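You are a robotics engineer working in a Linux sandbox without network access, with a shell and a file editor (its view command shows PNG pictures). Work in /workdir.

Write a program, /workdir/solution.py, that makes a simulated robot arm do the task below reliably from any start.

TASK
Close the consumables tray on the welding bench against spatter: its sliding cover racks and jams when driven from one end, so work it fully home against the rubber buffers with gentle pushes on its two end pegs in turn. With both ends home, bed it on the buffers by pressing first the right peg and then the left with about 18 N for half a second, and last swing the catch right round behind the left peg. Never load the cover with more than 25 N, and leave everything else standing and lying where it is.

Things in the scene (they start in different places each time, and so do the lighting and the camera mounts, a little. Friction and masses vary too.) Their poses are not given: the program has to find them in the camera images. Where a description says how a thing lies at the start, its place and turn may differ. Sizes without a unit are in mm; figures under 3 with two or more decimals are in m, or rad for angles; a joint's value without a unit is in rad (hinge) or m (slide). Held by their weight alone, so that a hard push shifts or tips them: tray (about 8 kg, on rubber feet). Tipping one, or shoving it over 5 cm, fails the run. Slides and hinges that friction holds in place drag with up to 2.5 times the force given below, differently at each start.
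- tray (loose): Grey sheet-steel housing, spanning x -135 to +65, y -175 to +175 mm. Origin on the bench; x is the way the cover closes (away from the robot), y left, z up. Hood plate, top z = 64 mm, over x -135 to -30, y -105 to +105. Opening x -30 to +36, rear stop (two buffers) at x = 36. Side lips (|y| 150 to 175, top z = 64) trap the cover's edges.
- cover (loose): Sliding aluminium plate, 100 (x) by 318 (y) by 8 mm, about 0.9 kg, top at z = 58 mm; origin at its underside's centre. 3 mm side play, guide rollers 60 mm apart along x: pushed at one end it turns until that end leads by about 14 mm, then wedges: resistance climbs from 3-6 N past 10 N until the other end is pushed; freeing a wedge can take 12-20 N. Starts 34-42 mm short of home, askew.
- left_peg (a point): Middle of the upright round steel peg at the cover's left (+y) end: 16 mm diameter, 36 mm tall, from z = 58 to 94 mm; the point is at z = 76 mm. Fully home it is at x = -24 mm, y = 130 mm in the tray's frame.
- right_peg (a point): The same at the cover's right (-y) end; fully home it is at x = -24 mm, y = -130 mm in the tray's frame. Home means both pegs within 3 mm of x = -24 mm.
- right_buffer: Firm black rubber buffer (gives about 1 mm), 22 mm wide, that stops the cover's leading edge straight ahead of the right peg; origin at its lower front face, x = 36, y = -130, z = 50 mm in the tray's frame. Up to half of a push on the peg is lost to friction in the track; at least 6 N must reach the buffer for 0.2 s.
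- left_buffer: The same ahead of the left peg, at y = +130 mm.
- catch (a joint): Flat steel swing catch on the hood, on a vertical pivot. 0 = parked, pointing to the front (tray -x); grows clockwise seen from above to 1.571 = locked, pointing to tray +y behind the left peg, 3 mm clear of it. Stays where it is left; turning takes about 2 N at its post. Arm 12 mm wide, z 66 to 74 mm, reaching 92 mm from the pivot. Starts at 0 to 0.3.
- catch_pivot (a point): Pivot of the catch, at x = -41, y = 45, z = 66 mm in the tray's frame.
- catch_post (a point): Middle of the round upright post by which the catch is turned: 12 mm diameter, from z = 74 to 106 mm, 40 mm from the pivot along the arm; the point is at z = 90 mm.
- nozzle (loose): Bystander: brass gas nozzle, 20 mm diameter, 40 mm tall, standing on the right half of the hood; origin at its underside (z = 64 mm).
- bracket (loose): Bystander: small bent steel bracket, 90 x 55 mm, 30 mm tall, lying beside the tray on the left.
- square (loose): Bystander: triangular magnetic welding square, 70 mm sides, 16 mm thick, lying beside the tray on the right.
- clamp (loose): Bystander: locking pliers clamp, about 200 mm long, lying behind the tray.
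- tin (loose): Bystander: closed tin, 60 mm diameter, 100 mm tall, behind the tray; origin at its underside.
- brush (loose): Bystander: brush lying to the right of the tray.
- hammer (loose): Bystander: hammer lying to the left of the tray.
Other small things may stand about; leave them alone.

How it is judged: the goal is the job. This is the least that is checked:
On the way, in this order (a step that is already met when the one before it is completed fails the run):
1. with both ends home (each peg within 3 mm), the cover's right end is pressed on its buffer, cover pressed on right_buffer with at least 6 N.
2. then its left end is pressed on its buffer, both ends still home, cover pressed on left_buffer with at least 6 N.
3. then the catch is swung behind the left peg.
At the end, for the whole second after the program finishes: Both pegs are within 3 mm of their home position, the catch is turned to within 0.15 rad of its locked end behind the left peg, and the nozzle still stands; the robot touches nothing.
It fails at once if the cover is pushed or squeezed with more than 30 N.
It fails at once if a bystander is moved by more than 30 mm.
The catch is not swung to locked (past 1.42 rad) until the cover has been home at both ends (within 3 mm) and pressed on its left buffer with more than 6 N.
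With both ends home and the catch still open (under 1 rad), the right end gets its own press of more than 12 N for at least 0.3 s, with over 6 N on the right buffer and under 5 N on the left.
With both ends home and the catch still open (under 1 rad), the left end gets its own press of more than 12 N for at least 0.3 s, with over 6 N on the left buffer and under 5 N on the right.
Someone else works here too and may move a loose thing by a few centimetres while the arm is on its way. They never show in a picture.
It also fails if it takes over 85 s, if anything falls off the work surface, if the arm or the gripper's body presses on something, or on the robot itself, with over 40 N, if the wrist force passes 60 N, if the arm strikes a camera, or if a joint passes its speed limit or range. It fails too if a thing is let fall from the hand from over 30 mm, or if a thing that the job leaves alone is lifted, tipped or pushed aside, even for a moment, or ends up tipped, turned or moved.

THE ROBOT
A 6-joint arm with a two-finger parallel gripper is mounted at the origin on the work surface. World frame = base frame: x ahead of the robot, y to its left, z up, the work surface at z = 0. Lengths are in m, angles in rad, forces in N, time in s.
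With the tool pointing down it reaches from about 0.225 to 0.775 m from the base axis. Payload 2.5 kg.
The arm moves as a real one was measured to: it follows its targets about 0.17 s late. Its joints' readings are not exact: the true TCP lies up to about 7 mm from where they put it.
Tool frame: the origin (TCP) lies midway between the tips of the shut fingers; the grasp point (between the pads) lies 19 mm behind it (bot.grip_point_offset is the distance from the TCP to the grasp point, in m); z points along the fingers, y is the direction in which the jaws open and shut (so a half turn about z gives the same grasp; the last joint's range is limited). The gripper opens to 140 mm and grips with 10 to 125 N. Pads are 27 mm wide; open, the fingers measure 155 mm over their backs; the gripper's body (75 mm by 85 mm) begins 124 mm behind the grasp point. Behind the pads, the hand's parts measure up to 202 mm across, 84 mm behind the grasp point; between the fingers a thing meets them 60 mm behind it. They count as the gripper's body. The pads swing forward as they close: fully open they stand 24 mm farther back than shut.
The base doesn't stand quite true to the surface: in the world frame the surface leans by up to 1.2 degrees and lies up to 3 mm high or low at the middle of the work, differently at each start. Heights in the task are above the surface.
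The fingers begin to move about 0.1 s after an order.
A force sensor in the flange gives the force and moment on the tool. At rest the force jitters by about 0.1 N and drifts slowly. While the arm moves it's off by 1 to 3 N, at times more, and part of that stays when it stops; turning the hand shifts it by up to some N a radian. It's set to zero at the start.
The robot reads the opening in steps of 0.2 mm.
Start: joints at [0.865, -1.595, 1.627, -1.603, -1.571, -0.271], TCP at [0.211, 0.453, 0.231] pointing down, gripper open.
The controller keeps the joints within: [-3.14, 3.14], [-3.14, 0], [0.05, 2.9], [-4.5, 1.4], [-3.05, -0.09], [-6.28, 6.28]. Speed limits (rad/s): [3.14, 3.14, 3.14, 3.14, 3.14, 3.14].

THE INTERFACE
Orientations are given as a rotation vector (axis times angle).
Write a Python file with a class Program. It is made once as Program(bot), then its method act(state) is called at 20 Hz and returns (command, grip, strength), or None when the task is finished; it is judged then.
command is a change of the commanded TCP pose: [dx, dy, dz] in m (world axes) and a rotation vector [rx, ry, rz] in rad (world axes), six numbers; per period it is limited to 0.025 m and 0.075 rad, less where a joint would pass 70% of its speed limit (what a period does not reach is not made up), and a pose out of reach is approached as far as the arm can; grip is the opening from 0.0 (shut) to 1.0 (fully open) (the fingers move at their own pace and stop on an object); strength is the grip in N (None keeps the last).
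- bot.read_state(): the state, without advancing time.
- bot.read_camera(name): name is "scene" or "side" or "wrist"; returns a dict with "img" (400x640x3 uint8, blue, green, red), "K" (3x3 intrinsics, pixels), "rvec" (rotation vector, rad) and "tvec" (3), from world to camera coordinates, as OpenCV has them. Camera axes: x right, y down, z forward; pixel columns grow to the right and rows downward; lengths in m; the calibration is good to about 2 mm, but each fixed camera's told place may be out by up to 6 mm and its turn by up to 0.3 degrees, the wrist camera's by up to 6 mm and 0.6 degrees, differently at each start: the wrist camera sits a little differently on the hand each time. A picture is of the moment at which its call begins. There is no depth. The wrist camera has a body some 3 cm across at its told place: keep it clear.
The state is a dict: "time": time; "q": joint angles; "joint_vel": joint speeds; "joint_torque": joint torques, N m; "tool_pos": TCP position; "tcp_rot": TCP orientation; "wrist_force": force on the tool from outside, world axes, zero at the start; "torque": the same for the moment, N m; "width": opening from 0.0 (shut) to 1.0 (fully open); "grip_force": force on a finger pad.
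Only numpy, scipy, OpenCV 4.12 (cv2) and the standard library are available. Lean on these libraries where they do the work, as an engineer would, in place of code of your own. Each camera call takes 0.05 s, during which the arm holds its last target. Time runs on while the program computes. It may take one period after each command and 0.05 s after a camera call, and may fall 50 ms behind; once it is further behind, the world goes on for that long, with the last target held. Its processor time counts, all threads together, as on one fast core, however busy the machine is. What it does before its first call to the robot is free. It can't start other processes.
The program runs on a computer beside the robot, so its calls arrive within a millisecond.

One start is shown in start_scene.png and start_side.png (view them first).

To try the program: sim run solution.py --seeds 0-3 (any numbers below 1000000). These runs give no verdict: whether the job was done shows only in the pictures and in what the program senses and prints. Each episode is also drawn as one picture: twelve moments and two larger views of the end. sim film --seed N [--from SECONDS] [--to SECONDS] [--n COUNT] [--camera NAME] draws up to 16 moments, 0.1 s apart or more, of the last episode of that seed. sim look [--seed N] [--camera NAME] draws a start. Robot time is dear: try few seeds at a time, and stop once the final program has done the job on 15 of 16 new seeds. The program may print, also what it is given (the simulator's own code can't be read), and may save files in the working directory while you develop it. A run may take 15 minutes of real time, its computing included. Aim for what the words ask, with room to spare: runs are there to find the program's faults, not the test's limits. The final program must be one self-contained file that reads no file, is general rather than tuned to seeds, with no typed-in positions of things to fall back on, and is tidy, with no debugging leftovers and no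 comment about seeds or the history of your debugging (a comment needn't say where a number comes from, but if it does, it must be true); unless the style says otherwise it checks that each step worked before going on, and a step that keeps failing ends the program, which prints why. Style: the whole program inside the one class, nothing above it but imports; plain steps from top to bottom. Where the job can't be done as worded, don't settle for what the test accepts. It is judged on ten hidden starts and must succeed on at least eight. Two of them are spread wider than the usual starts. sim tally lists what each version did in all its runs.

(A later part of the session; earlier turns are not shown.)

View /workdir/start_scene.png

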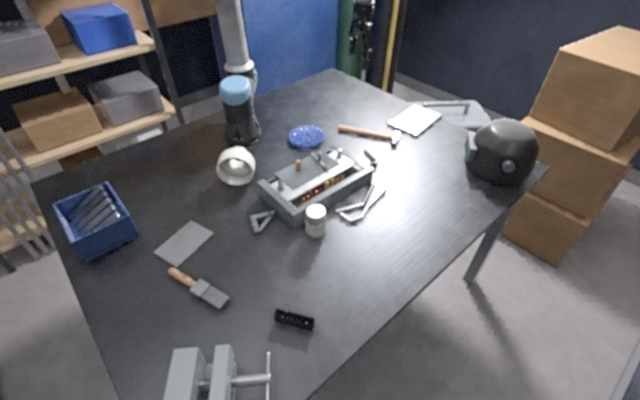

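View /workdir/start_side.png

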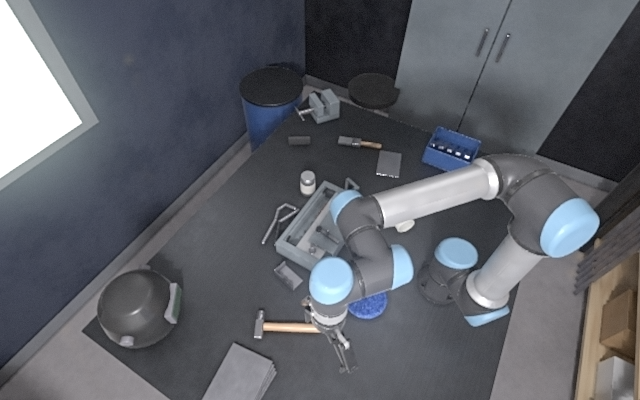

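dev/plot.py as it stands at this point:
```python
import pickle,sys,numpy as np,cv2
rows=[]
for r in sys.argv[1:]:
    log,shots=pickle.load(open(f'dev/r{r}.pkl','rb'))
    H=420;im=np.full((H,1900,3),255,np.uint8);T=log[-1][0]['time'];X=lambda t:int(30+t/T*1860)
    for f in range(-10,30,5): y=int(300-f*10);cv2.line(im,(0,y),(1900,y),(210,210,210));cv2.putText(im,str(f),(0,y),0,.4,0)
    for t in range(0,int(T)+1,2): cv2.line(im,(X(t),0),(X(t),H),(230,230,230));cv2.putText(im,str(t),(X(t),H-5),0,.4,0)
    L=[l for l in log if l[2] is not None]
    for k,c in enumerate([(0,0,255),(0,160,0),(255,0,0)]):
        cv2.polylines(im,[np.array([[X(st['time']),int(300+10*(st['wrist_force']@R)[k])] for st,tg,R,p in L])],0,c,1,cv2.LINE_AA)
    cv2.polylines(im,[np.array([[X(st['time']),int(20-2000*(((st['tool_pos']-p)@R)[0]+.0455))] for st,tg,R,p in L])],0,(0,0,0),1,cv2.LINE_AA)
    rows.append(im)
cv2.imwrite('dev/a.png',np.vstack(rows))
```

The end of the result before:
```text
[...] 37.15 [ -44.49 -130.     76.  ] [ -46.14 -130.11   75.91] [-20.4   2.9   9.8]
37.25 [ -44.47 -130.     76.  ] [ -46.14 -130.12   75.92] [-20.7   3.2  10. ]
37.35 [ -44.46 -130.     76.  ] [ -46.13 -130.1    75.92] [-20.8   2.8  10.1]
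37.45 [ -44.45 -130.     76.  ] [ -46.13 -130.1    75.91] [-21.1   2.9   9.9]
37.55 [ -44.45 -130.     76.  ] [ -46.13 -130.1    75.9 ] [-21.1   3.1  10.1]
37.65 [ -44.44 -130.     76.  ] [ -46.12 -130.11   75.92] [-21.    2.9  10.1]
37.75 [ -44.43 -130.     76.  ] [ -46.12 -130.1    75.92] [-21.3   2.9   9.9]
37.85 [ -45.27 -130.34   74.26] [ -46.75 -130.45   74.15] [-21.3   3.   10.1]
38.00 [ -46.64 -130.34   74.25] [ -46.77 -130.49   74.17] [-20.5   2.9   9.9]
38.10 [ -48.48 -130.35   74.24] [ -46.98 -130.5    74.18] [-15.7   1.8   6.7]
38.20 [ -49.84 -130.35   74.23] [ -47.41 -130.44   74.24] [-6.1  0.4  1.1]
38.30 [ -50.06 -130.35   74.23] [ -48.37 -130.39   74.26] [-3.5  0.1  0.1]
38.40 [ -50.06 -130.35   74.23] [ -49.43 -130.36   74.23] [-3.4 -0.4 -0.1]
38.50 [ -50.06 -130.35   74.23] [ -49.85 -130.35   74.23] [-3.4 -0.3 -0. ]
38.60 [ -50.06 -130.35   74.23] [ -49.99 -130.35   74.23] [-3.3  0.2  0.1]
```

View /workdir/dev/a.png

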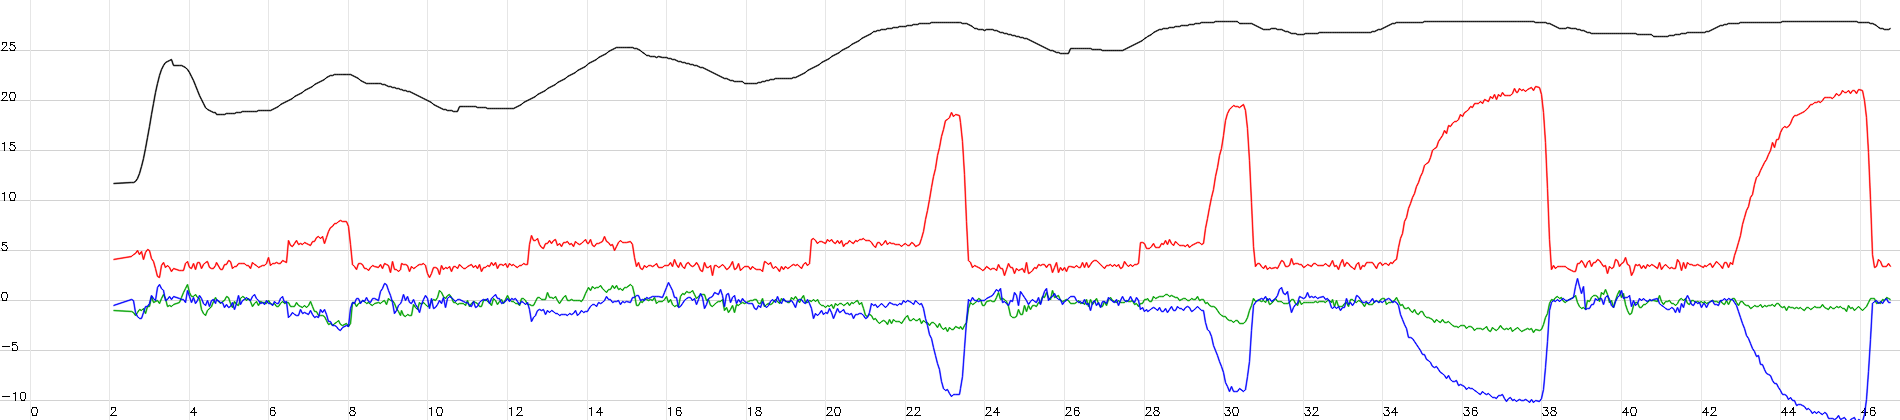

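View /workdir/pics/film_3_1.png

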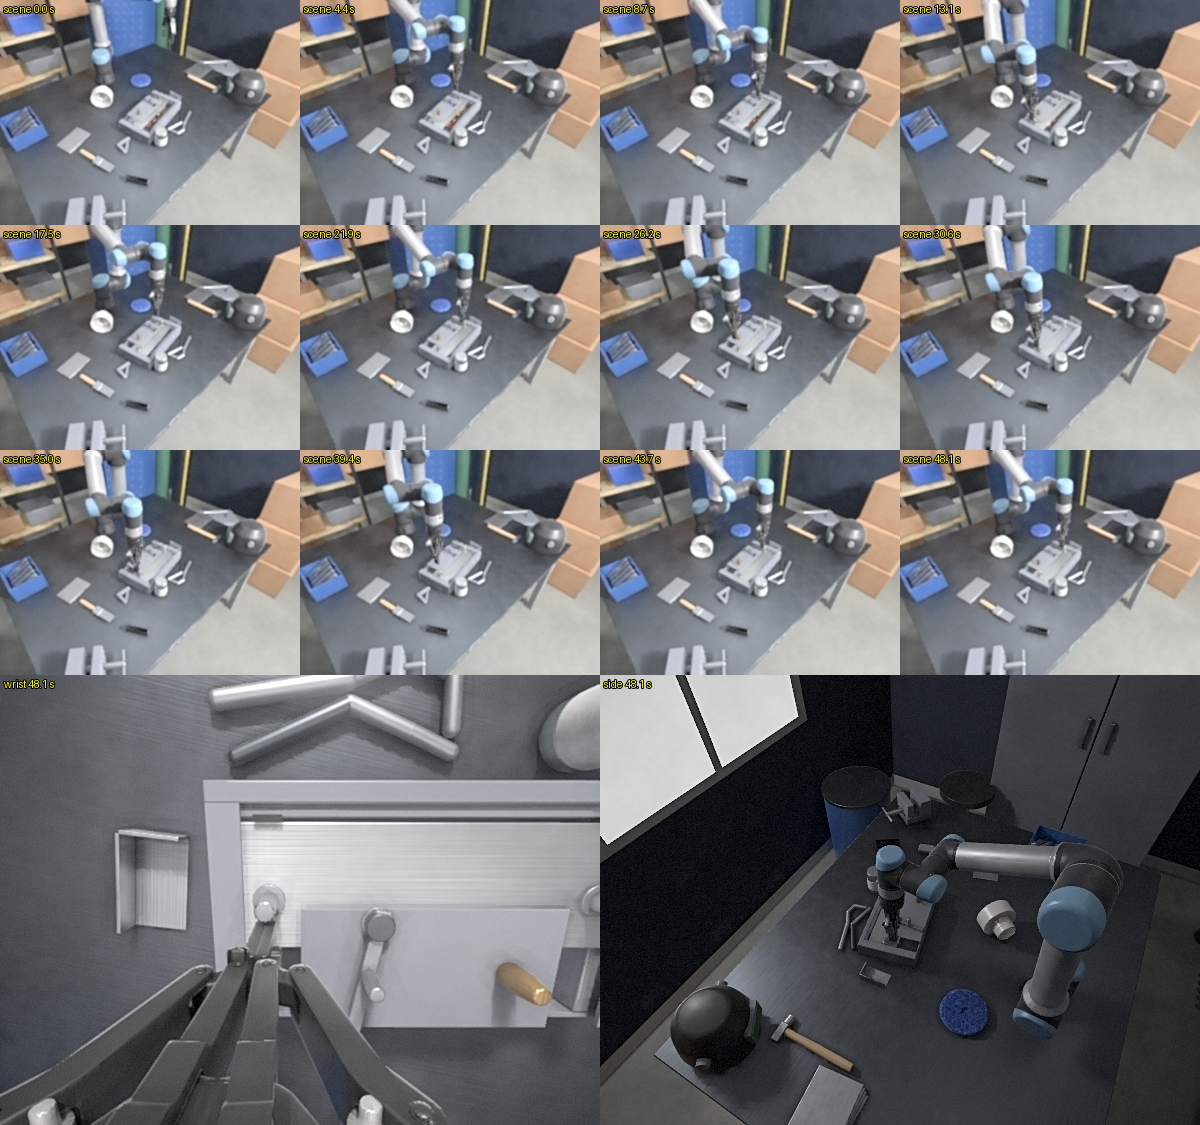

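```bash
cd /workdir; cat > solution.py <<'E'
import cv2
import numpy as np
from scipy.optimize import least_squares
from scipy.spatial.transform import Rotation


class Program:
    """Works the tray's cover home with the shut fingertips, beds it and locks the catch.

    The wrist camera places the tray, the cover and the catch relative to the fingertips;
    the wrist force governs every push. The steps are generators of one command per period.
    """

    DT = 0.05
    LEFT, RIGHT = 1, -1
    NAMES = {LEFT: "left", RIGHT: "right"}

    # The tray's dimensions, in its own frame (m).
    TOP_Z = 0.064
    TOP_EDGES = np.array([  # x0, y0, x1, y1 of the straight edges of rim, lips and hood
        [65, -175, 65, 175], [50, -150, 50, 150],
        [-135, 175, 65, 175], [-135, -175, 65, -175],
        [-135, 150, 50, 150], [-135, -150, 50, -150],
        [-135, 150, -135, 175], [-135, -175, -135, -150],
        [-135, -105, -135, 105], [-30, -105, -30, 105],
        [-135, 105, -30, 105], [-135, -105, -30, -105]]) / 1000
    COVER_Z, COVER_AHEAD, COVER_BEHIND = 0.058, 0.060, 0.040  # its top; its edges from the pegs
    PEG_Y, PEG_RADIUS, HOME_X = 0.130, 0.008, -0.024
    PIVOT = np.array([-0.041, 0.045])
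    ARM_HALF_WIDTH, ARM_TOP = 0.006, 0.074
    POST_REACH, POST_RADIUS, POST_TOP = 0.040, 0.006, 0.106
    LOCKED = np.pi / 2

    # The hand (m).
    TIP_X, TIP_Y = 0.0135, 0.007  # half the size of the shut fingertips, in the tool frame
    HOVER_Z, PEG_PUSH_Z, POST_PUSH_Z = 0.130, 0.076, 0.086  # fingertip heights in the tray's frame
    GAP = 0.007  # room left between fingertips and peg or post when coming down

    # The pushes.
    LEAD = 0.0105  # how far one end may get ahead of the other, short of wedging (m)
    HOME_TOLERANCE = 0.0018
    FORCE_CAP, PRESS_FORCE, PRESS_TIME = 21.0, 18.0, 0.6

    def __init__(self, bot):
        self.bot = bot
        self.state = bot.read_state()
        self.target = np.array(self.state["tool_pos"])
        self.target_rot = Rotation.from_rotvec(self.state["tcp_rot"])
        self.camera_shift = np.zeros(3)
        self.tray_rot = self.tray_pos = self.peg_x = None
        self.peg_offset = self.TIP_X + self.PEG_RADIUS  # from the TCP to a peg that it touches
        self.sliding_forces = [6.0]
        self.steps = self.job()

    def act(self, state):
        self.state = state
        command = next(self.steps, None)
        return None if command is None else (command, 0.0, 80.0)

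    # ------------------------------------------------------------------ the job

    def job(self):
        try:
            yield from self.find_tray()
            yield from self.calibrate_camera()
            yield from self.close_cover()
            yield from self.bed(self.RIGHT)
            yield from self.bed(self.LEFT)
            yield from self.lock_catch()
            print("Done: the cover is home and bedded, and the catch is locked.")
        except RuntimeError as reason:
            print(f"Stopped: {reason}.")
            yield from self.rise()

    def find_tray(self):
        """Looks down on the bench from the middle, far and near parts of the arm's reach."""
        for distance in (0.50, 0.62, 0.38):
            yield from self.travel([distance, 0.0, 0.30], heading=0.0, speed=0.45)
            yield from self.pause(0.35)
            if self.see_tray():
                return
        raise RuntimeError("the tray is nowhere to be seen")

    def calibrate_camera(self):
        """Corrects the camera's told place by where the fingertips show against the hood."""
        span = np.arange(-0.010, 0.0101, 0.00025)
        shifts = np.stack(np.broadcast_arrays(span[:, None], span, 0), axis=-1).reshape(-1, 3)
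        scores = []
        for x in (-0.085, -0.070, -0.055, -0.085, -0.070, -0.055):
            yield from self.hover_at(x, 0.0, z=self.HOVER_Z + 0.015)
            scores.append(self.fingertip_scores(shifts))
            mean = np.mean(scores, axis=0)
            if len(scores) >= 3 and mean.max() > 0.2:
                self.camera_shift = shifts[mean.argmax()]
                yield from self.look()
                return
        raise RuntimeError("the fingertips cannot be made out in the wrist camera")

    def close_cover(self):
        """Pushes whichever end trails until both are home."""
        for _ in range(10):
            if self.cover_is_home():
                return
            side = min(self.peg_x, key=self.peg_x.get)
            yield from self.get_behind_peg(side)
            yield from self.push_peg(side)
        if not self.cover_is_home():
            raise RuntimeError("the cover will not go home")

    def bed(self, side):
        """Presses one end on its buffer and checks that both ends are still home."""
        for _ in range(2):
            yield from self.get_behind_peg(side)
            pressed = yield from self.press_peg(side)
            if pressed and self.cover_is_home():
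                return
            yield from self.close_cover()
        raise RuntimeError(f"the {self.NAMES[side]} end will not bed on its buffer")

    def lock_catch(self):
        """Swings the catch until it is seen to be locked, with the cover home."""
        for swings_left in (3, 2, 1, 0):
            yield from self.hover_at(-0.105, 0.060)
            if not self.cover_is_home():
                raise RuntimeError("the cover has not stayed home")
            angle = self.measure_catch()
            if angle > self.LOCKED - 0.08:
                return
            if swings_left:
                yield from self.swing_catch(angle)
        raise RuntimeError(f"the catch stays at {angle:.2f} rad")

    def cover_is_home(self):
        return all(abs(x - self.HOME_X) < self.HOME_TOLERANCE for x in self.peg_x.values())

    # ------------------------------------------------------------------ pushing

    def get_behind_peg(self, side):
        """Sets the fingertips down behind a peg, going by a fresh picture above and below."""
        def spot():
            return np.array([self.peg_x[side] - self.peg_offset - self.GAP, side * self.PEG_Y])

        def error():
            return np.abs(self.to_tray(self.target)[:2] - spot())

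        for _ in range(5):
            low = self.to_tray(self.target)[2] < self.PEG_PUSH_Z + 0.010
            if low and np.all(error() < [0.005, 0.002]):
                return
            yield from self.hover_at(*spot())
            if np.all(error() < 0.006):
                yield from self.descend([*spot(), self.PEG_PUSH_Z], self.heading())
                yield from self.look()
        raise RuntimeError(f"the fingertips cannot be lined up behind the {self.NAMES[side]} peg")

    def push_peg(self, side):
        """One gentle stroke: until this end leads, starts to wedge or meets its buffer."""
        start, other = self.peg_x[side], self.peg_x[-side]
        goal = other + self.LEAD
        if goal > self.HOME_X - 0.001:
            goal = self.HOME_X + 0.003
        zero = yield from self.tare()
        for _ in range(round(8 / self.DT)):
            load = self.load(zero)
            x = self.to_tray(self.state["tool_pos"])[0] + self.peg_offset
            extra = load[0] - np.median(self.sliding_forces)
            near_home = x > self.HOME_X - 0.0015
            wedging = x > other + 0.007 and extra > 5
            if x > goal - 0.0005 or wedging or (near_home and extra > 2.5):
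                break
            if x > start + 0.002 and not near_home:
                self.sliding_forces.append(load[0])
            speed = min(0.0005 * (self.FORCE_CAP - load[0]),
                        0.0015 + 2.5 * max(min(goal, self.HOME_X - 0.001) - x, 0))
            yield self.feed(speed, load)
        yield from self.pause(0.25)
        yield from self.look()
        if self.load(zero)[0] > 1:
            offset = self.peg_x[side] - self.to_tray(self.state["tool_pos"])[0]
            self.peg_offset += np.clip(offset - self.peg_offset, -0.002, 0.002)
        yield from self.back_off(self.tray_rot[:, 0])

    def press_peg(self, side):
        """Holds the bedding force on a peg; returns whether it was held long enough."""
        zero = yield from self.tare()
        held = 0.0
        for _ in range(round(7 / self.DT)):
            load = self.load(zero)
            x = self.to_tray(self.state["tool_pos"])[0] + self.peg_offset
            held = held + self.DT if load[0] > self.PRESS_FORCE - 1.5 else 0.0
            if held > self.PRESS_TIME or x > self.HOME_X + 0.005:
                break
            yield self.feed(0.00028 * (self.PRESS_FORCE - load[0]), load)
        yield from self.back_off(self.tray_rot[:, 0])
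        yield from self.pause(0.25)
        yield from self.look()
        return held > self.PRESS_TIME

    def swing_catch(self, angle):
        """Walks the catch's post round with the back of a finger, then feels for its stop."""
        def place(angle):
            along, swing = self.catch_axes(angle)
            post = np.r_[self.PIVOT, self.POST_PUSH_Z] + self.POST_REACH * along
            return post - (self.POST_RADIUS + self.TIP_Y) * swing

        def turn_to(angle):
            return self.step(self.to_world(place(angle)), self.pointing_down(self.heading() - angle))

        def resistance(zero, angle):
            return self.load(zero) @ self.catch_axes(angle)[1]

        angle -= self.GAP / self.POST_REACH
        yield from self.travel(self.to_world([*place(angle)[:2], self.HOVER_Z]), self.heading() - angle)
        yield from self.descend(place(angle), self.heading() - angle)
        zero = yield from self.tare()
        while angle < self.LOCKED - 0.18 and resistance(zero, angle) < 20:
            angle += 0.4 * self.DT
            yield turn_to(angle)

        # Turning the hand shifts the force reading, so the stop is felt against a fresh level.
        levels = []
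        while angle < self.LOCKED + 0.15 and resistance(zero, angle) < 20:
            levels.append(resistance(zero, angle))
            if len(levels) > 8 and levels[-1] > np.median(levels) + 3:
                break
            angle += 0.08 * self.DT
            yield turn_to(angle)
        yield from self.back_off(self.tray_rot @ self.catch_axes(angle)[1])

    def tare(self):
        """The wrist force's mean reading while the hand rests, touching nothing."""
        readings = []
        for _ in range(4):
            yield np.zeros(6)
            readings.append(self.state["wrist_force"])
        return np.mean(readings, axis=0)

    def load(self, zero):
        """The force that the fingertips exert, in the tray's axes."""
        return (zero - self.state["wrist_force"]) @ self.tray_rot

    def feed(self, speed, load):
        """Advances the way the cover closes, yielding to side and vertical loads."""
        velocity = [speed, -0.0001 * load[1], -0.0001 * load[2]]
        return self.step(self.target + self.tray_rot @ velocity * self.DT, self.target_rot)

    # ------------------------------------------------------------------ moving

    def heading(self):
        return np.arctan2(self.tray_rot[1, 0], self.tray_rot[0, 0])

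    def pointing_down(self, heading):
        return Rotation.from_euler("xz", [np.pi, heading])

    def step(self, position, rot):
        """The command that takes the commanded pose to the given one."""
        command = np.r_[position - self.target, (rot * self.target_rot.inv()).as_rotvec()]
        self.target, self.target_rot = position, rot
        return command

    def pause(self, seconds):
        for _ in range(round(seconds / self.DT)):
            yield np.zeros(6)

    def travel(self, position, heading=None, speed=0.35):
        """A straight move that eases in and out; speed is its peak."""
        start, start_rot = self.target, self.target_rot
        end_rot = start_rot if heading is None else self.pointing_down(heading)
        shift, turn = position - start, (end_rot * start_rot.inv()).as_rotvec()
        duration = max(1.5 * np.linalg.norm(shift) / speed, 1.3 * np.linalg.norm(turn), 0.3)
        for u in np.linspace(0, 1, int(np.ceil(duration / self.DT)) + 1)[1:]:
            share = u * u * (3 - 2 * u)
            yield self.step(start + share * shift, Rotation.from_rotvec(share * turn) * start_rot)

    def back_off(self, push_direction):
        yield from self.travel(self.target - 0.006 * push_direction)

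    def rise(self):
        """Lifts the fingertips straight up, clear of pegs, post and nozzle."""
        if self.tray_rot is not None:
            height = self.HOVER_Z - self.to_tray(self.target)[2]
            if height > 0.005:
                yield from self.travel(self.target + [0, 0, height], speed=0.2)

    def hover_at(self, x, y, z=HOVER_Z):
        """Goes over a point of the tray, square to it, and takes a look."""
        yield from self.rise()
        yield from self.travel(self.to_world([x, y, z]), self.heading())
        yield from self.pause(0.35)
        yield from self.look()

    def descend(self, point, heading):
        """Lowers the fingertips to a point of the tray's frame, unless they meet something."""
        zero = np.array(self.state["wrist_force"])
        for move in (self.travel(self.to_world(point), heading, speed=0.1), self.pause(0.3)):
            for command in move:
                yield command
                if np.linalg.norm(self.load(zero)) > 15:
                    raise RuntimeError("the fingertips met something on the way down")

    # ------------------------------------------------------------------ seeing

    def look(self):
        """Brings the tray's pose and the pegs' places up to date."""
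        for _ in range(3):
            if self.see_tray():
                return
            yield from self.pause(0.3)
        raise RuntimeError("the tray and its cover cannot be made out any more")

    def see_tray(self):
        """Seeks the tray in a new picture, first at about its last heading, then widely."""
        self.take_picture()
        known = self.tray_rot, self.tray_pos
        searches = [(np.radians(np.arange(-60, 61, 2)), 0.0)]
        if self.tray_rot is not None:
            searches.insert(0, (self.heading() + np.radians(np.arange(-4, 5, 2)), self.tray_pos[2]))
        for headings, height in searches:
            self.search_tray(headings, height)
            if self.fit_tray() and self.measure_cover():
                return True
        self.tray_rot, self.tray_pos = known
        return False

    def take_picture(self):
        state = self.bot.read_state()
        shot = self.bot.read_camera("wrist")
        grey = cv2.cvtColor(shot["img"], cv2.COLOR_BGR2GRAY).astype(np.float32)
        self.grey = cv2.GaussianBlur(grey, (0, 0), 0.7)
        self.K = np.asarray(shot["K"])
        self.camera_rot = Rotation.from_rotvec(np.ravel(shot["rvec"])).as_matrix()
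        self.camera_tvec = np.ravel(shot["tvec"]) + self.camera_shift
        self.tool_rot = Rotation.from_rotvec(state["tcp_rot"]).as_matrix()
        self.tool_pos = np.array(state["tool_pos"])

    def search_tray(self, headings, height):
        """Places the tray roughly, matching its top edges' directions in a plan view."""
        cell, half, radius = 0.003, 160, 76
        camera = -self.camera_rot.T @ self.camera_tvec
        span = np.arange(-half, half + 1) * cell
        x, y = np.meshgrid(camera[0] + span, camera[1] + span)
        pixels = self.to_pixels(np.stack([x, y, np.full_like(x, height + self.TOP_Z)], axis=-1))
        plan = cv2.GaussianBlur(self.brightness(pixels), (0, 0), 0.6)
        gx, gy = cv2.Sobel(plan, cv2.CV_32F, 1, 0), cv2.Sobel(plan, cv2.CV_32F, 0, 1)
        weight = self.in_view(pixels) / (gx ** 2 + gy ** 2 + 40 ** 2)
        field = np.dstack([(gx ** 2 - gy ** 2) * weight, 2 * gx * gy * weight]).astype(np.float32)
        field = cv2.GaussianBlur(field, (0, 0), 0.7)

        points, normals = self.top_outline()
        best = -np.inf
        for heading in headings:
            rot = Rotation.from_euler("z", heading).as_matrix()
            column, row = (np.round((points @ rot.T)[:, :2] / cell).astype(int) + radius).T
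            doubled = 2 * (np.arctan2(normals[:, 1], normals[:, 0]) + heading)
            template = np.zeros((2 * radius + 1, 2 * radius + 1, 2), np.float32)
            template[row, column] = np.column_stack([np.cos(doubled), np.sin(doubled)])
            _, score, _, (i, j) = cv2.minMaxLoc(cv2.matchTemplate(field, template, cv2.TM_CCORR))
            if score > best:
                best, self.tray_rot = score, rot
                self.tray_pos = np.array([x[0, i + radius], y[j + radius, 0], height])

    def fit_tray(self):
        """Refines the tray's pose on its top edges; returns whether they bear it out."""
        points, normals = self.top_outline()
        nudged = points + 0.001 * np.cross(normals, [0, 0, 1])
        for reach in (6, 4, 2.5, 2):
            pixels = self.to_pixels(self.to_world(points))
            along = self.to_pixels(self.to_world(nudged)) - pixels
            across = along[:, ::-1] * [1, -1] / np.linalg.norm(along, axis=1, keepdims=True)
            offsets = np.arange(-reach, reach + 0.1, 0.25)
            probes = pixels[:, None] + offsets[:, None] * across[:, None]
            steps = np.abs(self.brightness(probes + across[:, None])
                           - self.brightness(probes - across[:, None]))
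            peak = np.argmax(steps * np.exp(-0.5 * (offsets / reach) ** 2), axis=1)
            visible = self.in_view(pixels)
            used = visible & (steps[np.arange(len(peak)), peak] > 6)
            if used.sum() < 100:
                return False
            found = (pixels + offsets[peak, None] * across)[used]

            def misfit(pose):
                world = Rotation.from_rotvec(pose[:3]).apply(points[used]) + pose[3:]
                gaps = np.sum((self.to_pixels(world) - found) * across[used], axis=1)
                return np.r_[gaps, pose[:2] / 0.02]  # the bench is nearly level

            guess = np.r_[Rotation.from_matrix(self.tray_rot).as_rotvec(), self.tray_pos]
            fit = least_squares(misfit, guess, loss="soft_l1", f_scale=0.4, max_nfev=10, ftol=1e-3)
            self.tray_rot, self.tray_pos = Rotation.from_rotvec(fit.x[:3]).as_matrix(), fit.x[3:]
        agreement = np.sum(np.abs(fit.fun[:-2]) < 1) / visible.sum()
        return agreement > 0.55 and abs(self.tray_pos[2]) < 0.025

    def measure_cover(self):
        """Finds each peg's x from the bright cover's leading and trailing edges."""
        ends = np.arange(0.109, 0.147, 0.004)  # the trailing edge shows only beside the hood
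        y = np.r_[np.arange(-0.146, 0.147, 0.004), -ends, ends]
        trailing = np.arange(len(y)) >= len(y) - 2 * len(ends)
        edge = np.where(trailing, -self.COVER_BEHIND, self.COVER_AHEAD)
        outward = np.outer(np.sign(edge), [1, 0, 0])
        weight = np.where(trailing, 2.0, 1.0)
        middle, skew = self.HOME_X - 0.026, 0.0
        for step, travels, skews in ((0.001, 30, 12), (0.0002, 6, 6)):
            middles, halves = np.meshgrid(middle + step * np.arange(-travels, travels + 1),
                                          skew + step * np.arange(-skews, skews + 1))
            x = middles[..., None] + halves[..., None] * y / self.PEG_Y + edge
            points = np.stack(np.broadcast_arrays(x, y, self.COVER_Z), axis=-1)
            score = self.contrast(points, outward) @ weight / weight.sum()
            middle, skew = middles.flat[score.argmax()], halves.flat[score.argmax()]
        self.peg_x = {self.LEFT: middle + skew, self.RIGHT: middle - skew}
        return score.max() > 0.15

    def measure_catch(self):
        """The catch's angle, from the edges of its arm and the rim of its post."""
        angles = np.arange(-0.1, self.LOCKED + 0.1, 0.01)
        along, swing = (axis[:, None] for axis in self.catch_axes(angles))
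        spine = np.r_[self.PIVOT, self.ARM_TOP] + np.arange(0.016, 0.091, 0.002)[:, None] * along
        post = np.r_[self.PIVOT, self.POST_TOP] + self.POST_REACH * along
        radial, _ = self.catch_axes(np.linspace(0, 2 * np.pi, 32, endpoint=False))
        outlines = ((spine + self.ARM_HALF_WIDTH * swing, swing),
                    (spine - self.ARM_HALF_WIDTH * swing, -swing),
                    (post + self.POST_RADIUS * radial, radial))
        score = sum(np.abs(self.contrast(*outline)).mean(axis=-1) for outline in outlines)
        return angles[score.argmax()]

    def fingertip_scores(self, shifts):
        """How well the dark fingertips' outline fits the picture, for each shift of the camera."""
        end = [[self.TIP_X, y, 0, 0, 0, 1] for y in np.linspace(-0.8, 0.8, 12) * self.TIP_Y]
        flanks = [[self.TIP_X, side * self.TIP_Y, -z, 0, side, 0]
                  for side in (-1, 1) for z in np.linspace(0.004, 0.030, 8)]
        points, normals = (part @ self.tool_rot.T for part in np.hsplit(np.array(end + flanks), 2))
        points += self.tool_pos
        outward = self.to_pixels(points + 0.001 * normals) - self.to_pixels(points)
        outward *= 1.2 / np.linalg.norm(outward, axis=1, keepdims=True)
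        pixels = self.to_pixels(points, shifts[:, None])
        step = self.brightness(pixels + outward) - self.brightness(pixels - outward)
        return np.mean(step / (np.abs(step) + 40), axis=1)

    def contrast(self, points, outward):
        """How much brighter it is just inside than just outside an outline on the tray, -1 to 1."""
        inside = self.to_pixels(self.to_world(points - 0.001 * outward))
        outside = self.to_pixels(self.to_world(points + 0.001 * outward))
        step = self.brightness(inside) - self.brightness(outside)
        return step / (np.abs(step) + 25) * self.in_view(inside) * self.in_view(outside)

    def brightness(self, pixels):
        grid = pixels.astype(np.float32).reshape(-1, pixels.shape[-2], 2)
        values = cv2.remap(self.grey, grid, None, cv2.INTER_LINEAR, borderMode=cv2.BORDER_REPLICATE)
        return values.reshape(pixels.shape[:-1])

    def in_view(self, pixels):
        """True for pixels inside the picture and clear of the wedge that the hand hides."""
        tip = self.to_pixels(self.tool_pos + self.tool_rot @ [self.TIP_X, 0, 0])
        across, below = pixels[..., 0] - tip[0], pixels[..., 1] - tip[1]
        hidden = (below > -4) & (np.abs(across) < 18 + 1.4 * below)
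        size = np.array(self.grey.shape[::-1])
        return ~hidden & np.all((pixels > 3) & (pixels < size - 4), axis=-1)

    # ------------------------------------------------------------------ geometry

    def to_world(self, points):
        return np.asarray(points) @ self.tray_rot.T + self.tray_pos

    def to_tray(self, points):
        return (np.asarray(points) - self.tray_pos) @ self.tray_rot

    def to_pixels(self, world, shift=0.0):
        rays = (world @ self.camera_rot.T + self.camera_tvec + shift) @ self.K.T
        return rays[..., :2] / rays[..., 2:]

    def catch_axes(self, angle):
        """Unit vectors along the catch's arm and along its swing, in the tray's frame."""
        cos, sin = np.cos(angle), np.sin(angle)
        return np.stack([-cos, sin, 0 * cos], axis=-1), np.stack([sin, cos, 0 * cos], axis=-1)

    def top_outline(self):
        """Points every 5 mm along the tray's top edges, and the edges' normals there."""
        points, normals = [], []
        for x0, y0, x1, y1 in self.TOP_EDGES:
            length = np.hypot(x1 - x0, y1 - y0)
            count = round(length / 0.005)
            points.append(np.linspace([x0, y0, self.TOP_Z], [x1, y1, self.TOP_Z], count + 1)[1:-1])
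            normals.append(np.tile([(y1 - y0) / length, (x0 - x1) / length, 0], (count - 1, 1)))
        return np.vstack(points), np.vstack(normals)
E
cat > dev/dbg.py <<'E'

import pickle as _pk, os as _os
_Base = Program
class _Bot:
    def __init__(s, b): s.b = b; s.last=None
    def read_state(s): s.st = s.b.read_state(); return s.st
    def read_camera(s, n):
        c = s.b.read_camera(n); s.last = dict(c, st=s.st, name=n); return c
class Program(_Base):
    def __init__(s, bot):
        s._log = []; s._shots = []; s._txt=[]
        _Base.__init__(s, _Bot(bot))
    def see_tray(s):
        r = _Base.see_tray(s)
        c = s.bot.last
        c['fit'] = {k: getattr(s, k, None) for k in ('tray_rot', 'tray_pos', 'peg_x', 'camera_shift')}; c['ok']=r
        s._shots.append(c)
        if r: s._txt.append(' '.join(map(str,['[%.1f] tray' % s.state['time'], (s.tray_pos*1000).round(1), Rotation.from_matrix(s.tray_rot).as_euler('xyz', degrees=True).round(1), 'L %.1f R %.1f' % (s.peg_x[1]*1000+24, s.peg_x[-1]*1000+24), 'tcp', (s.to_tray(s.tool_pos)*1000).round(1), 'off %.1f'%(s.peg_offset*1000)])))
        else: print('NOT SEEN', s.state['time'])
        return r
    def measure_catch(s):
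        a=_Base.measure_catch(s); print('catch %.2f'%a, 'L %.1f R %.1f' % (s.peg_x[1]*1000+24, s.peg_x[-1]*1000+24)); s._shots[-1]['catch']=a; return a
    def _save(s):
        i = 0
        while True:
            try: f=open(f'/workdir/dev/r{i}.pkl', 'xb'); break
            except FileExistsError: i+=1
        _pk.dump((s._log, s._shots), f); f.close(); open(f'/workdir/dev/r{i}.txt','w').write('\n'.join(s._txt)+'\n')
        print('saved', i, 'shift',s.camera_shift,'drag %.1f'%np.median(s.sliding_forces),'off %.1f'%(s.peg_offset*1000)); print(s._txt[0]); print(s._txt[-1])
    def act(s, st):
        try: r = _Base.act(s, st)
        except BaseException:
            s._save(); raise
        s._log.append((st, s.target.copy(), s.tray_rot, s.tray_pos))
        if r is None: s._save()
        return r
E
cat solution.py dev/dbg.py > dev/t.py; sim run dev/t.py --seeds 2; cat dev/r1.txt; python3 dev/plot.py 1
```

View /workdir/dev/a.png

```text
seed 2: ran (63.79 s, 0.59 s of it while the program computed)
  peaks (forces smoothed over 0.04 s; joint_speed as a share of its limit): {'wrist_N': 17.53, 'joint_speed': 0.37}
  printed:
    catch 0.28 L 0.0 R -0.4
    catch 1.57 L -0.4 R -0.4
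    Done: the cover is home and bedded, and the catch is locked.
    saved 1 shift [0.001   0.00525 0.     ] drag 2.3 off 22.1
    [2.2] tray [632.3  -5.2   6.4] [-0.2 -1.  11.2] L -38.2 R -36.6 tcp [-123.5   30.2  295.9] off 21.5
    [62.3] tray [636.8  -2.5   4.4] [ 0.1 -0.8 11.2] L -0.4 R -0.4 tcp [-105.1   60.3  129.8] off 22.1
seed 2 drawn, picture: /workdir/pics/film_4_2.png
1 run
[2.2] tray [632.3  -5.2   6.4] [-0.2 -1.  11.2] L -38.2 R -36.6 tcp [-123.5   30.2  295.9] off 21.5
[3.6] tray [632.1  -4.8   4.7] [-0.3 -0.8 11.3] L -38.2 R -36.6 tcp [-85.7  -0.5 146.6] off 21.5
[4.3] tray [632.   -4.7   4.7] [-0.2 -0.8 11.2] L -38.0 R -36.4 tcp [-7.010e+01  1.000e-01  1.451e+02] off 21.5
[5.0] tray [632.2  -4.5   4.7] [-0.4 -0.8 11.4] L -38.2 R -36.6 tcp [-55.3  -0.6 144.9] off 21.5
[5.0] tray [636.8  -2.6   3.4] [-0.3 -0.7 11.3] L -38.0 R -36.4 tcp [-60.3  -1.2 146.3] off 21.5
[6.1] tray [636.7  -1.7   4.9] [ 0.1 -0.9 11.2] L -38.0 R -36.4 tcp [-90.4 129.4 127.8] off 21.5
[7.3] tray [636.1  -1.2   4.8] [ 0.5 -0.5 11.3] L -38.0 R -36.4 tcp [-90.3 130.   74.9] off 21.5
[9.9] tray [635.4  -1.    3.2] [ 0.7  0.5 11.3] L -25.8 R -35.4 tcp [-71.7 130.4  74.5] off 21.5
[12.2] tray [636.5  -3.9   2.2] [-0.2 -0.5 11.2] L -25.0 R -35.0 tcp [ -86.3 -128.9  130.4] off 21.9
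[13.4] tray [636.5  -3.3   2.3] [-0.2 -0.8 11.2] L -25.0 R -35.0 tcp [ -87.6 -130.6   76.6] off 21.9
[16.8] tray [635.8  -3.4   1.1] [-0.5  0.5 11.1] L -23.4 R -15.0 tcp [ -60.9 -131.6   75.5] off 21.9
[19.1] tray [636.7  -1.6   4.9] [ 0.1 -0.9 11.2] L -23.2 R -14.4 tcp [-74.1 129.6 126.7] off 21.9
[20.3] tray [636.   -1.1   4.2] [ 0.8 -0.2 11.3] L -23.0 R -15.0 tcp [-76.1 130.5  74.3] off 21.9
[23.6] tray [635.5  -0.9   3. ] [ 0.6  0.5 11.3] L -4.2 R -13.0 tcp [-50.7 130.3  75.3] off 21.9
[25.9] tray [636.6  -3.7   2.1] [-0.2 -0.3 11.2] L -4.0 R -12.4 tcp [ -65.  -128.7  130.1] off 22.5
[27.1] tray [ 6.357e+02 -3.800e+00  6.000e-01] [-0.7  0.8 11. ] L -4.8 R -12.4 tcp [ -66.1 -130.8   75.3] off 22.5
[30.5] tray [636.1  -3.4   1.2] [-0.5  0.3 11.1] L -3.2 R 0.0 tcp [ -46.2 -131.    75.7] off 22.5
[32.8] tray [636.7  -1.5   4.2] [-0.  -0.6 11.2] L -2.0 R 0.0 tcp [-55.1 129.  126.8] off 22.2
[34.0] tray [635.3  -1.    2.5] [ 0.4  0.6 11.2] L -2.8 R -0.4 tcp [-55.5 129.8  75.7] off 22.2
[35.8] tray [635.4  -0.9   3. ] [ 0.4  0.4 11.3] L -0.2 R -0.2 tcp [-46.3 129.9  75.4] off 22.2
[38.1] tray [636.8  -3.6   2.5] [-0.4 -0.4 11.2] L -0.2 R -0.2 tcp [ -52.2 -128.6  129.5] off 22.1
[39.3] tray [ 6.356e+02 -3.600e+00  3.000e-01] [-0.6  0.8 11.1] L -0.8 R 0.0 tcp [ -53.4 -130.7   76.7] off 22.1
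[43.4] tray [636.1  -3.4   0.8] [-0.3  0.3 11.1] L -0.6 R -0.2 tcp [ -49.4 -130.1   77.7] off 22.1
[45.3] tray [636.7  -1.5   4.2] [-0.  -0.6 11.1] L -0.6 R 0.2 tcp [-52.7 128.7 126.8] off 22.1
[46.5] tray [635.3  -0.9   3.3] [ 0.8  0.5 11.2] L -0.2 R -0.6 tcp [-53.7 130.3  74.2] off 22.1
[51.0] tray [635.4  -1.    3. ] [ 0.4  0.4 11.3] L 0.0 R -0.4 tcp [-49.3 129.9  76.4] off 22.1
[52.2] tray [636.8  -2.4   4.3] [-0.  -0.8 11.3] L 0.0 R -0.4 tcp [-103.    61.   131.4] off 22.1
[62.3] tray [636.8  -2.5   4.4] [ 0.1 -0.8 11.2] L -0.4 R -0.4 tcp [-105.1   60.3  129.8] off 22.1
```

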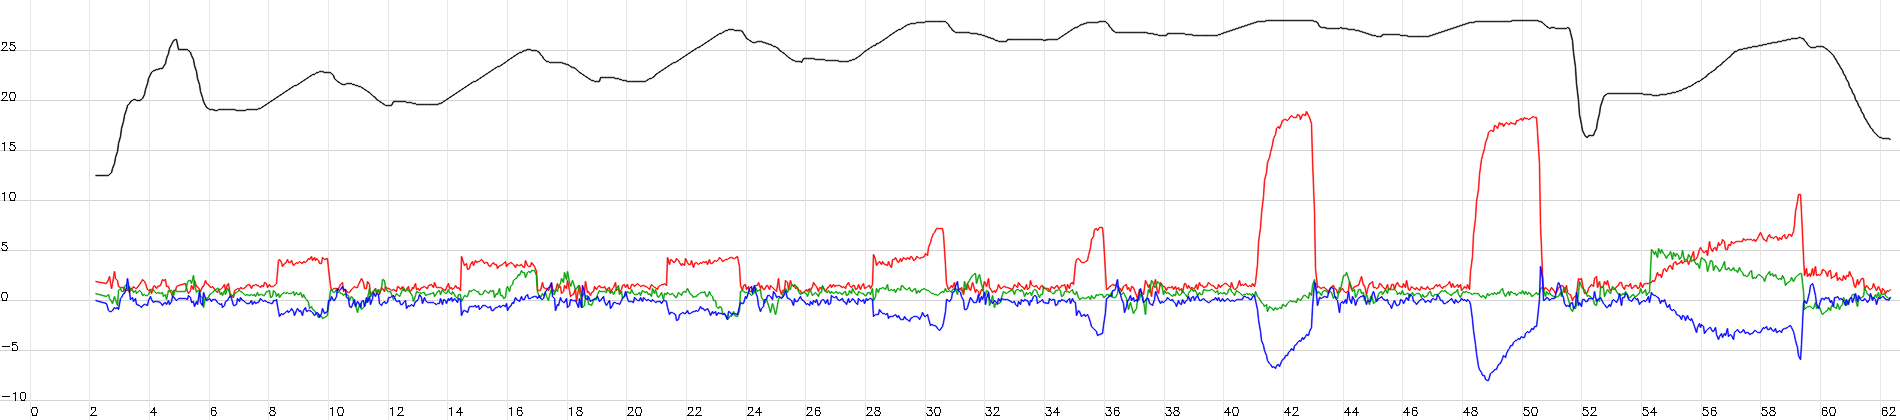

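View /workdir/pics/film_4_2.png

```bash
cd /workdir; sim film --seed 2 --from 52 --to 63 --n 12 --camera wrist
```

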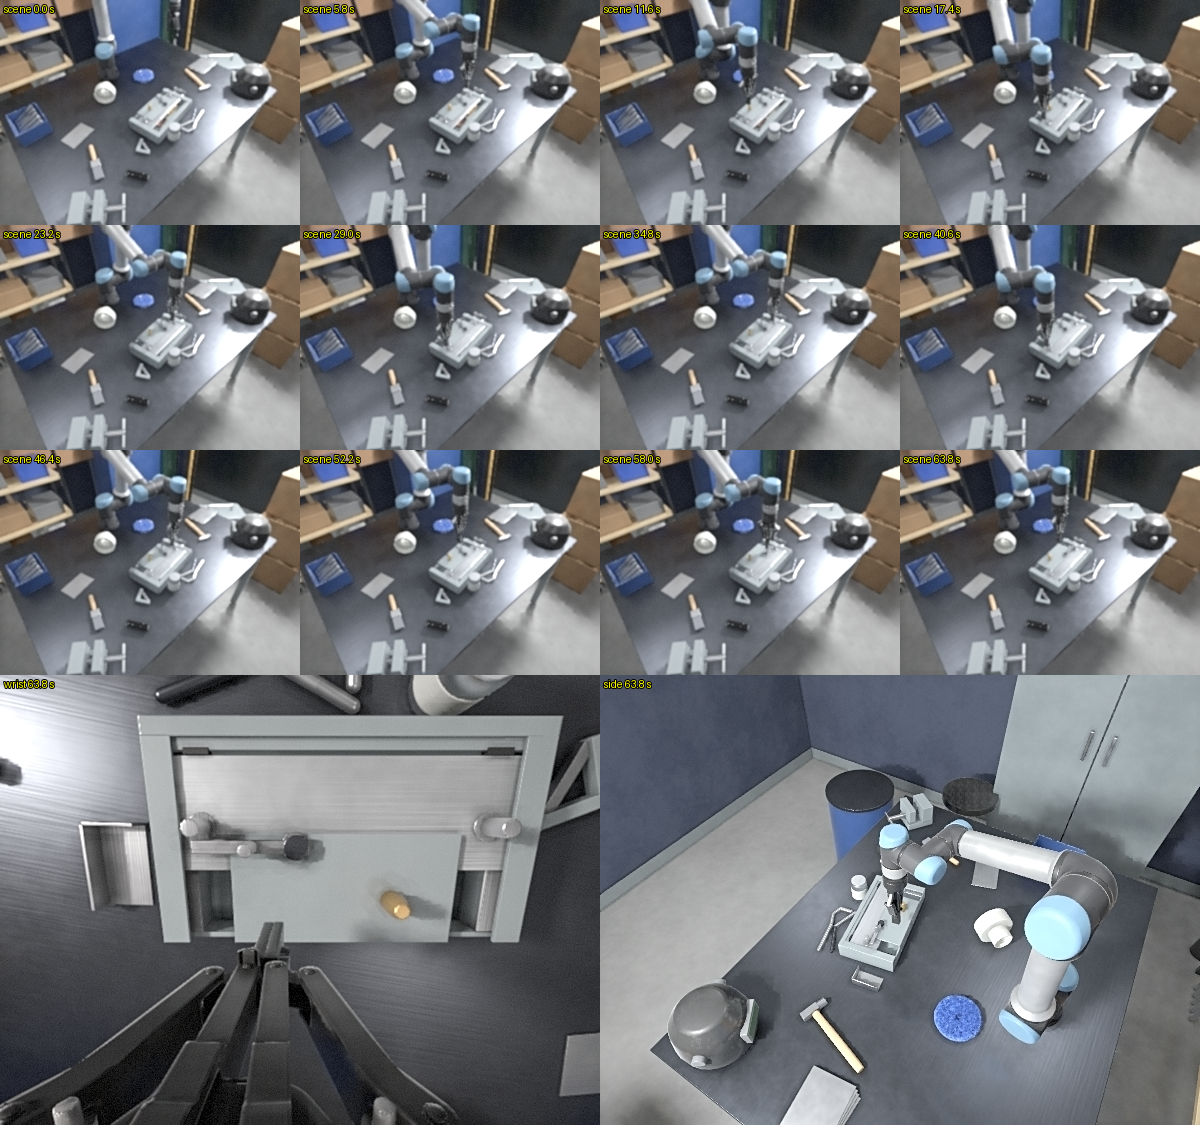

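```text
picture: /workdir/pics/part_0_2.png
```

View /workdir/pics/part_0_2.png

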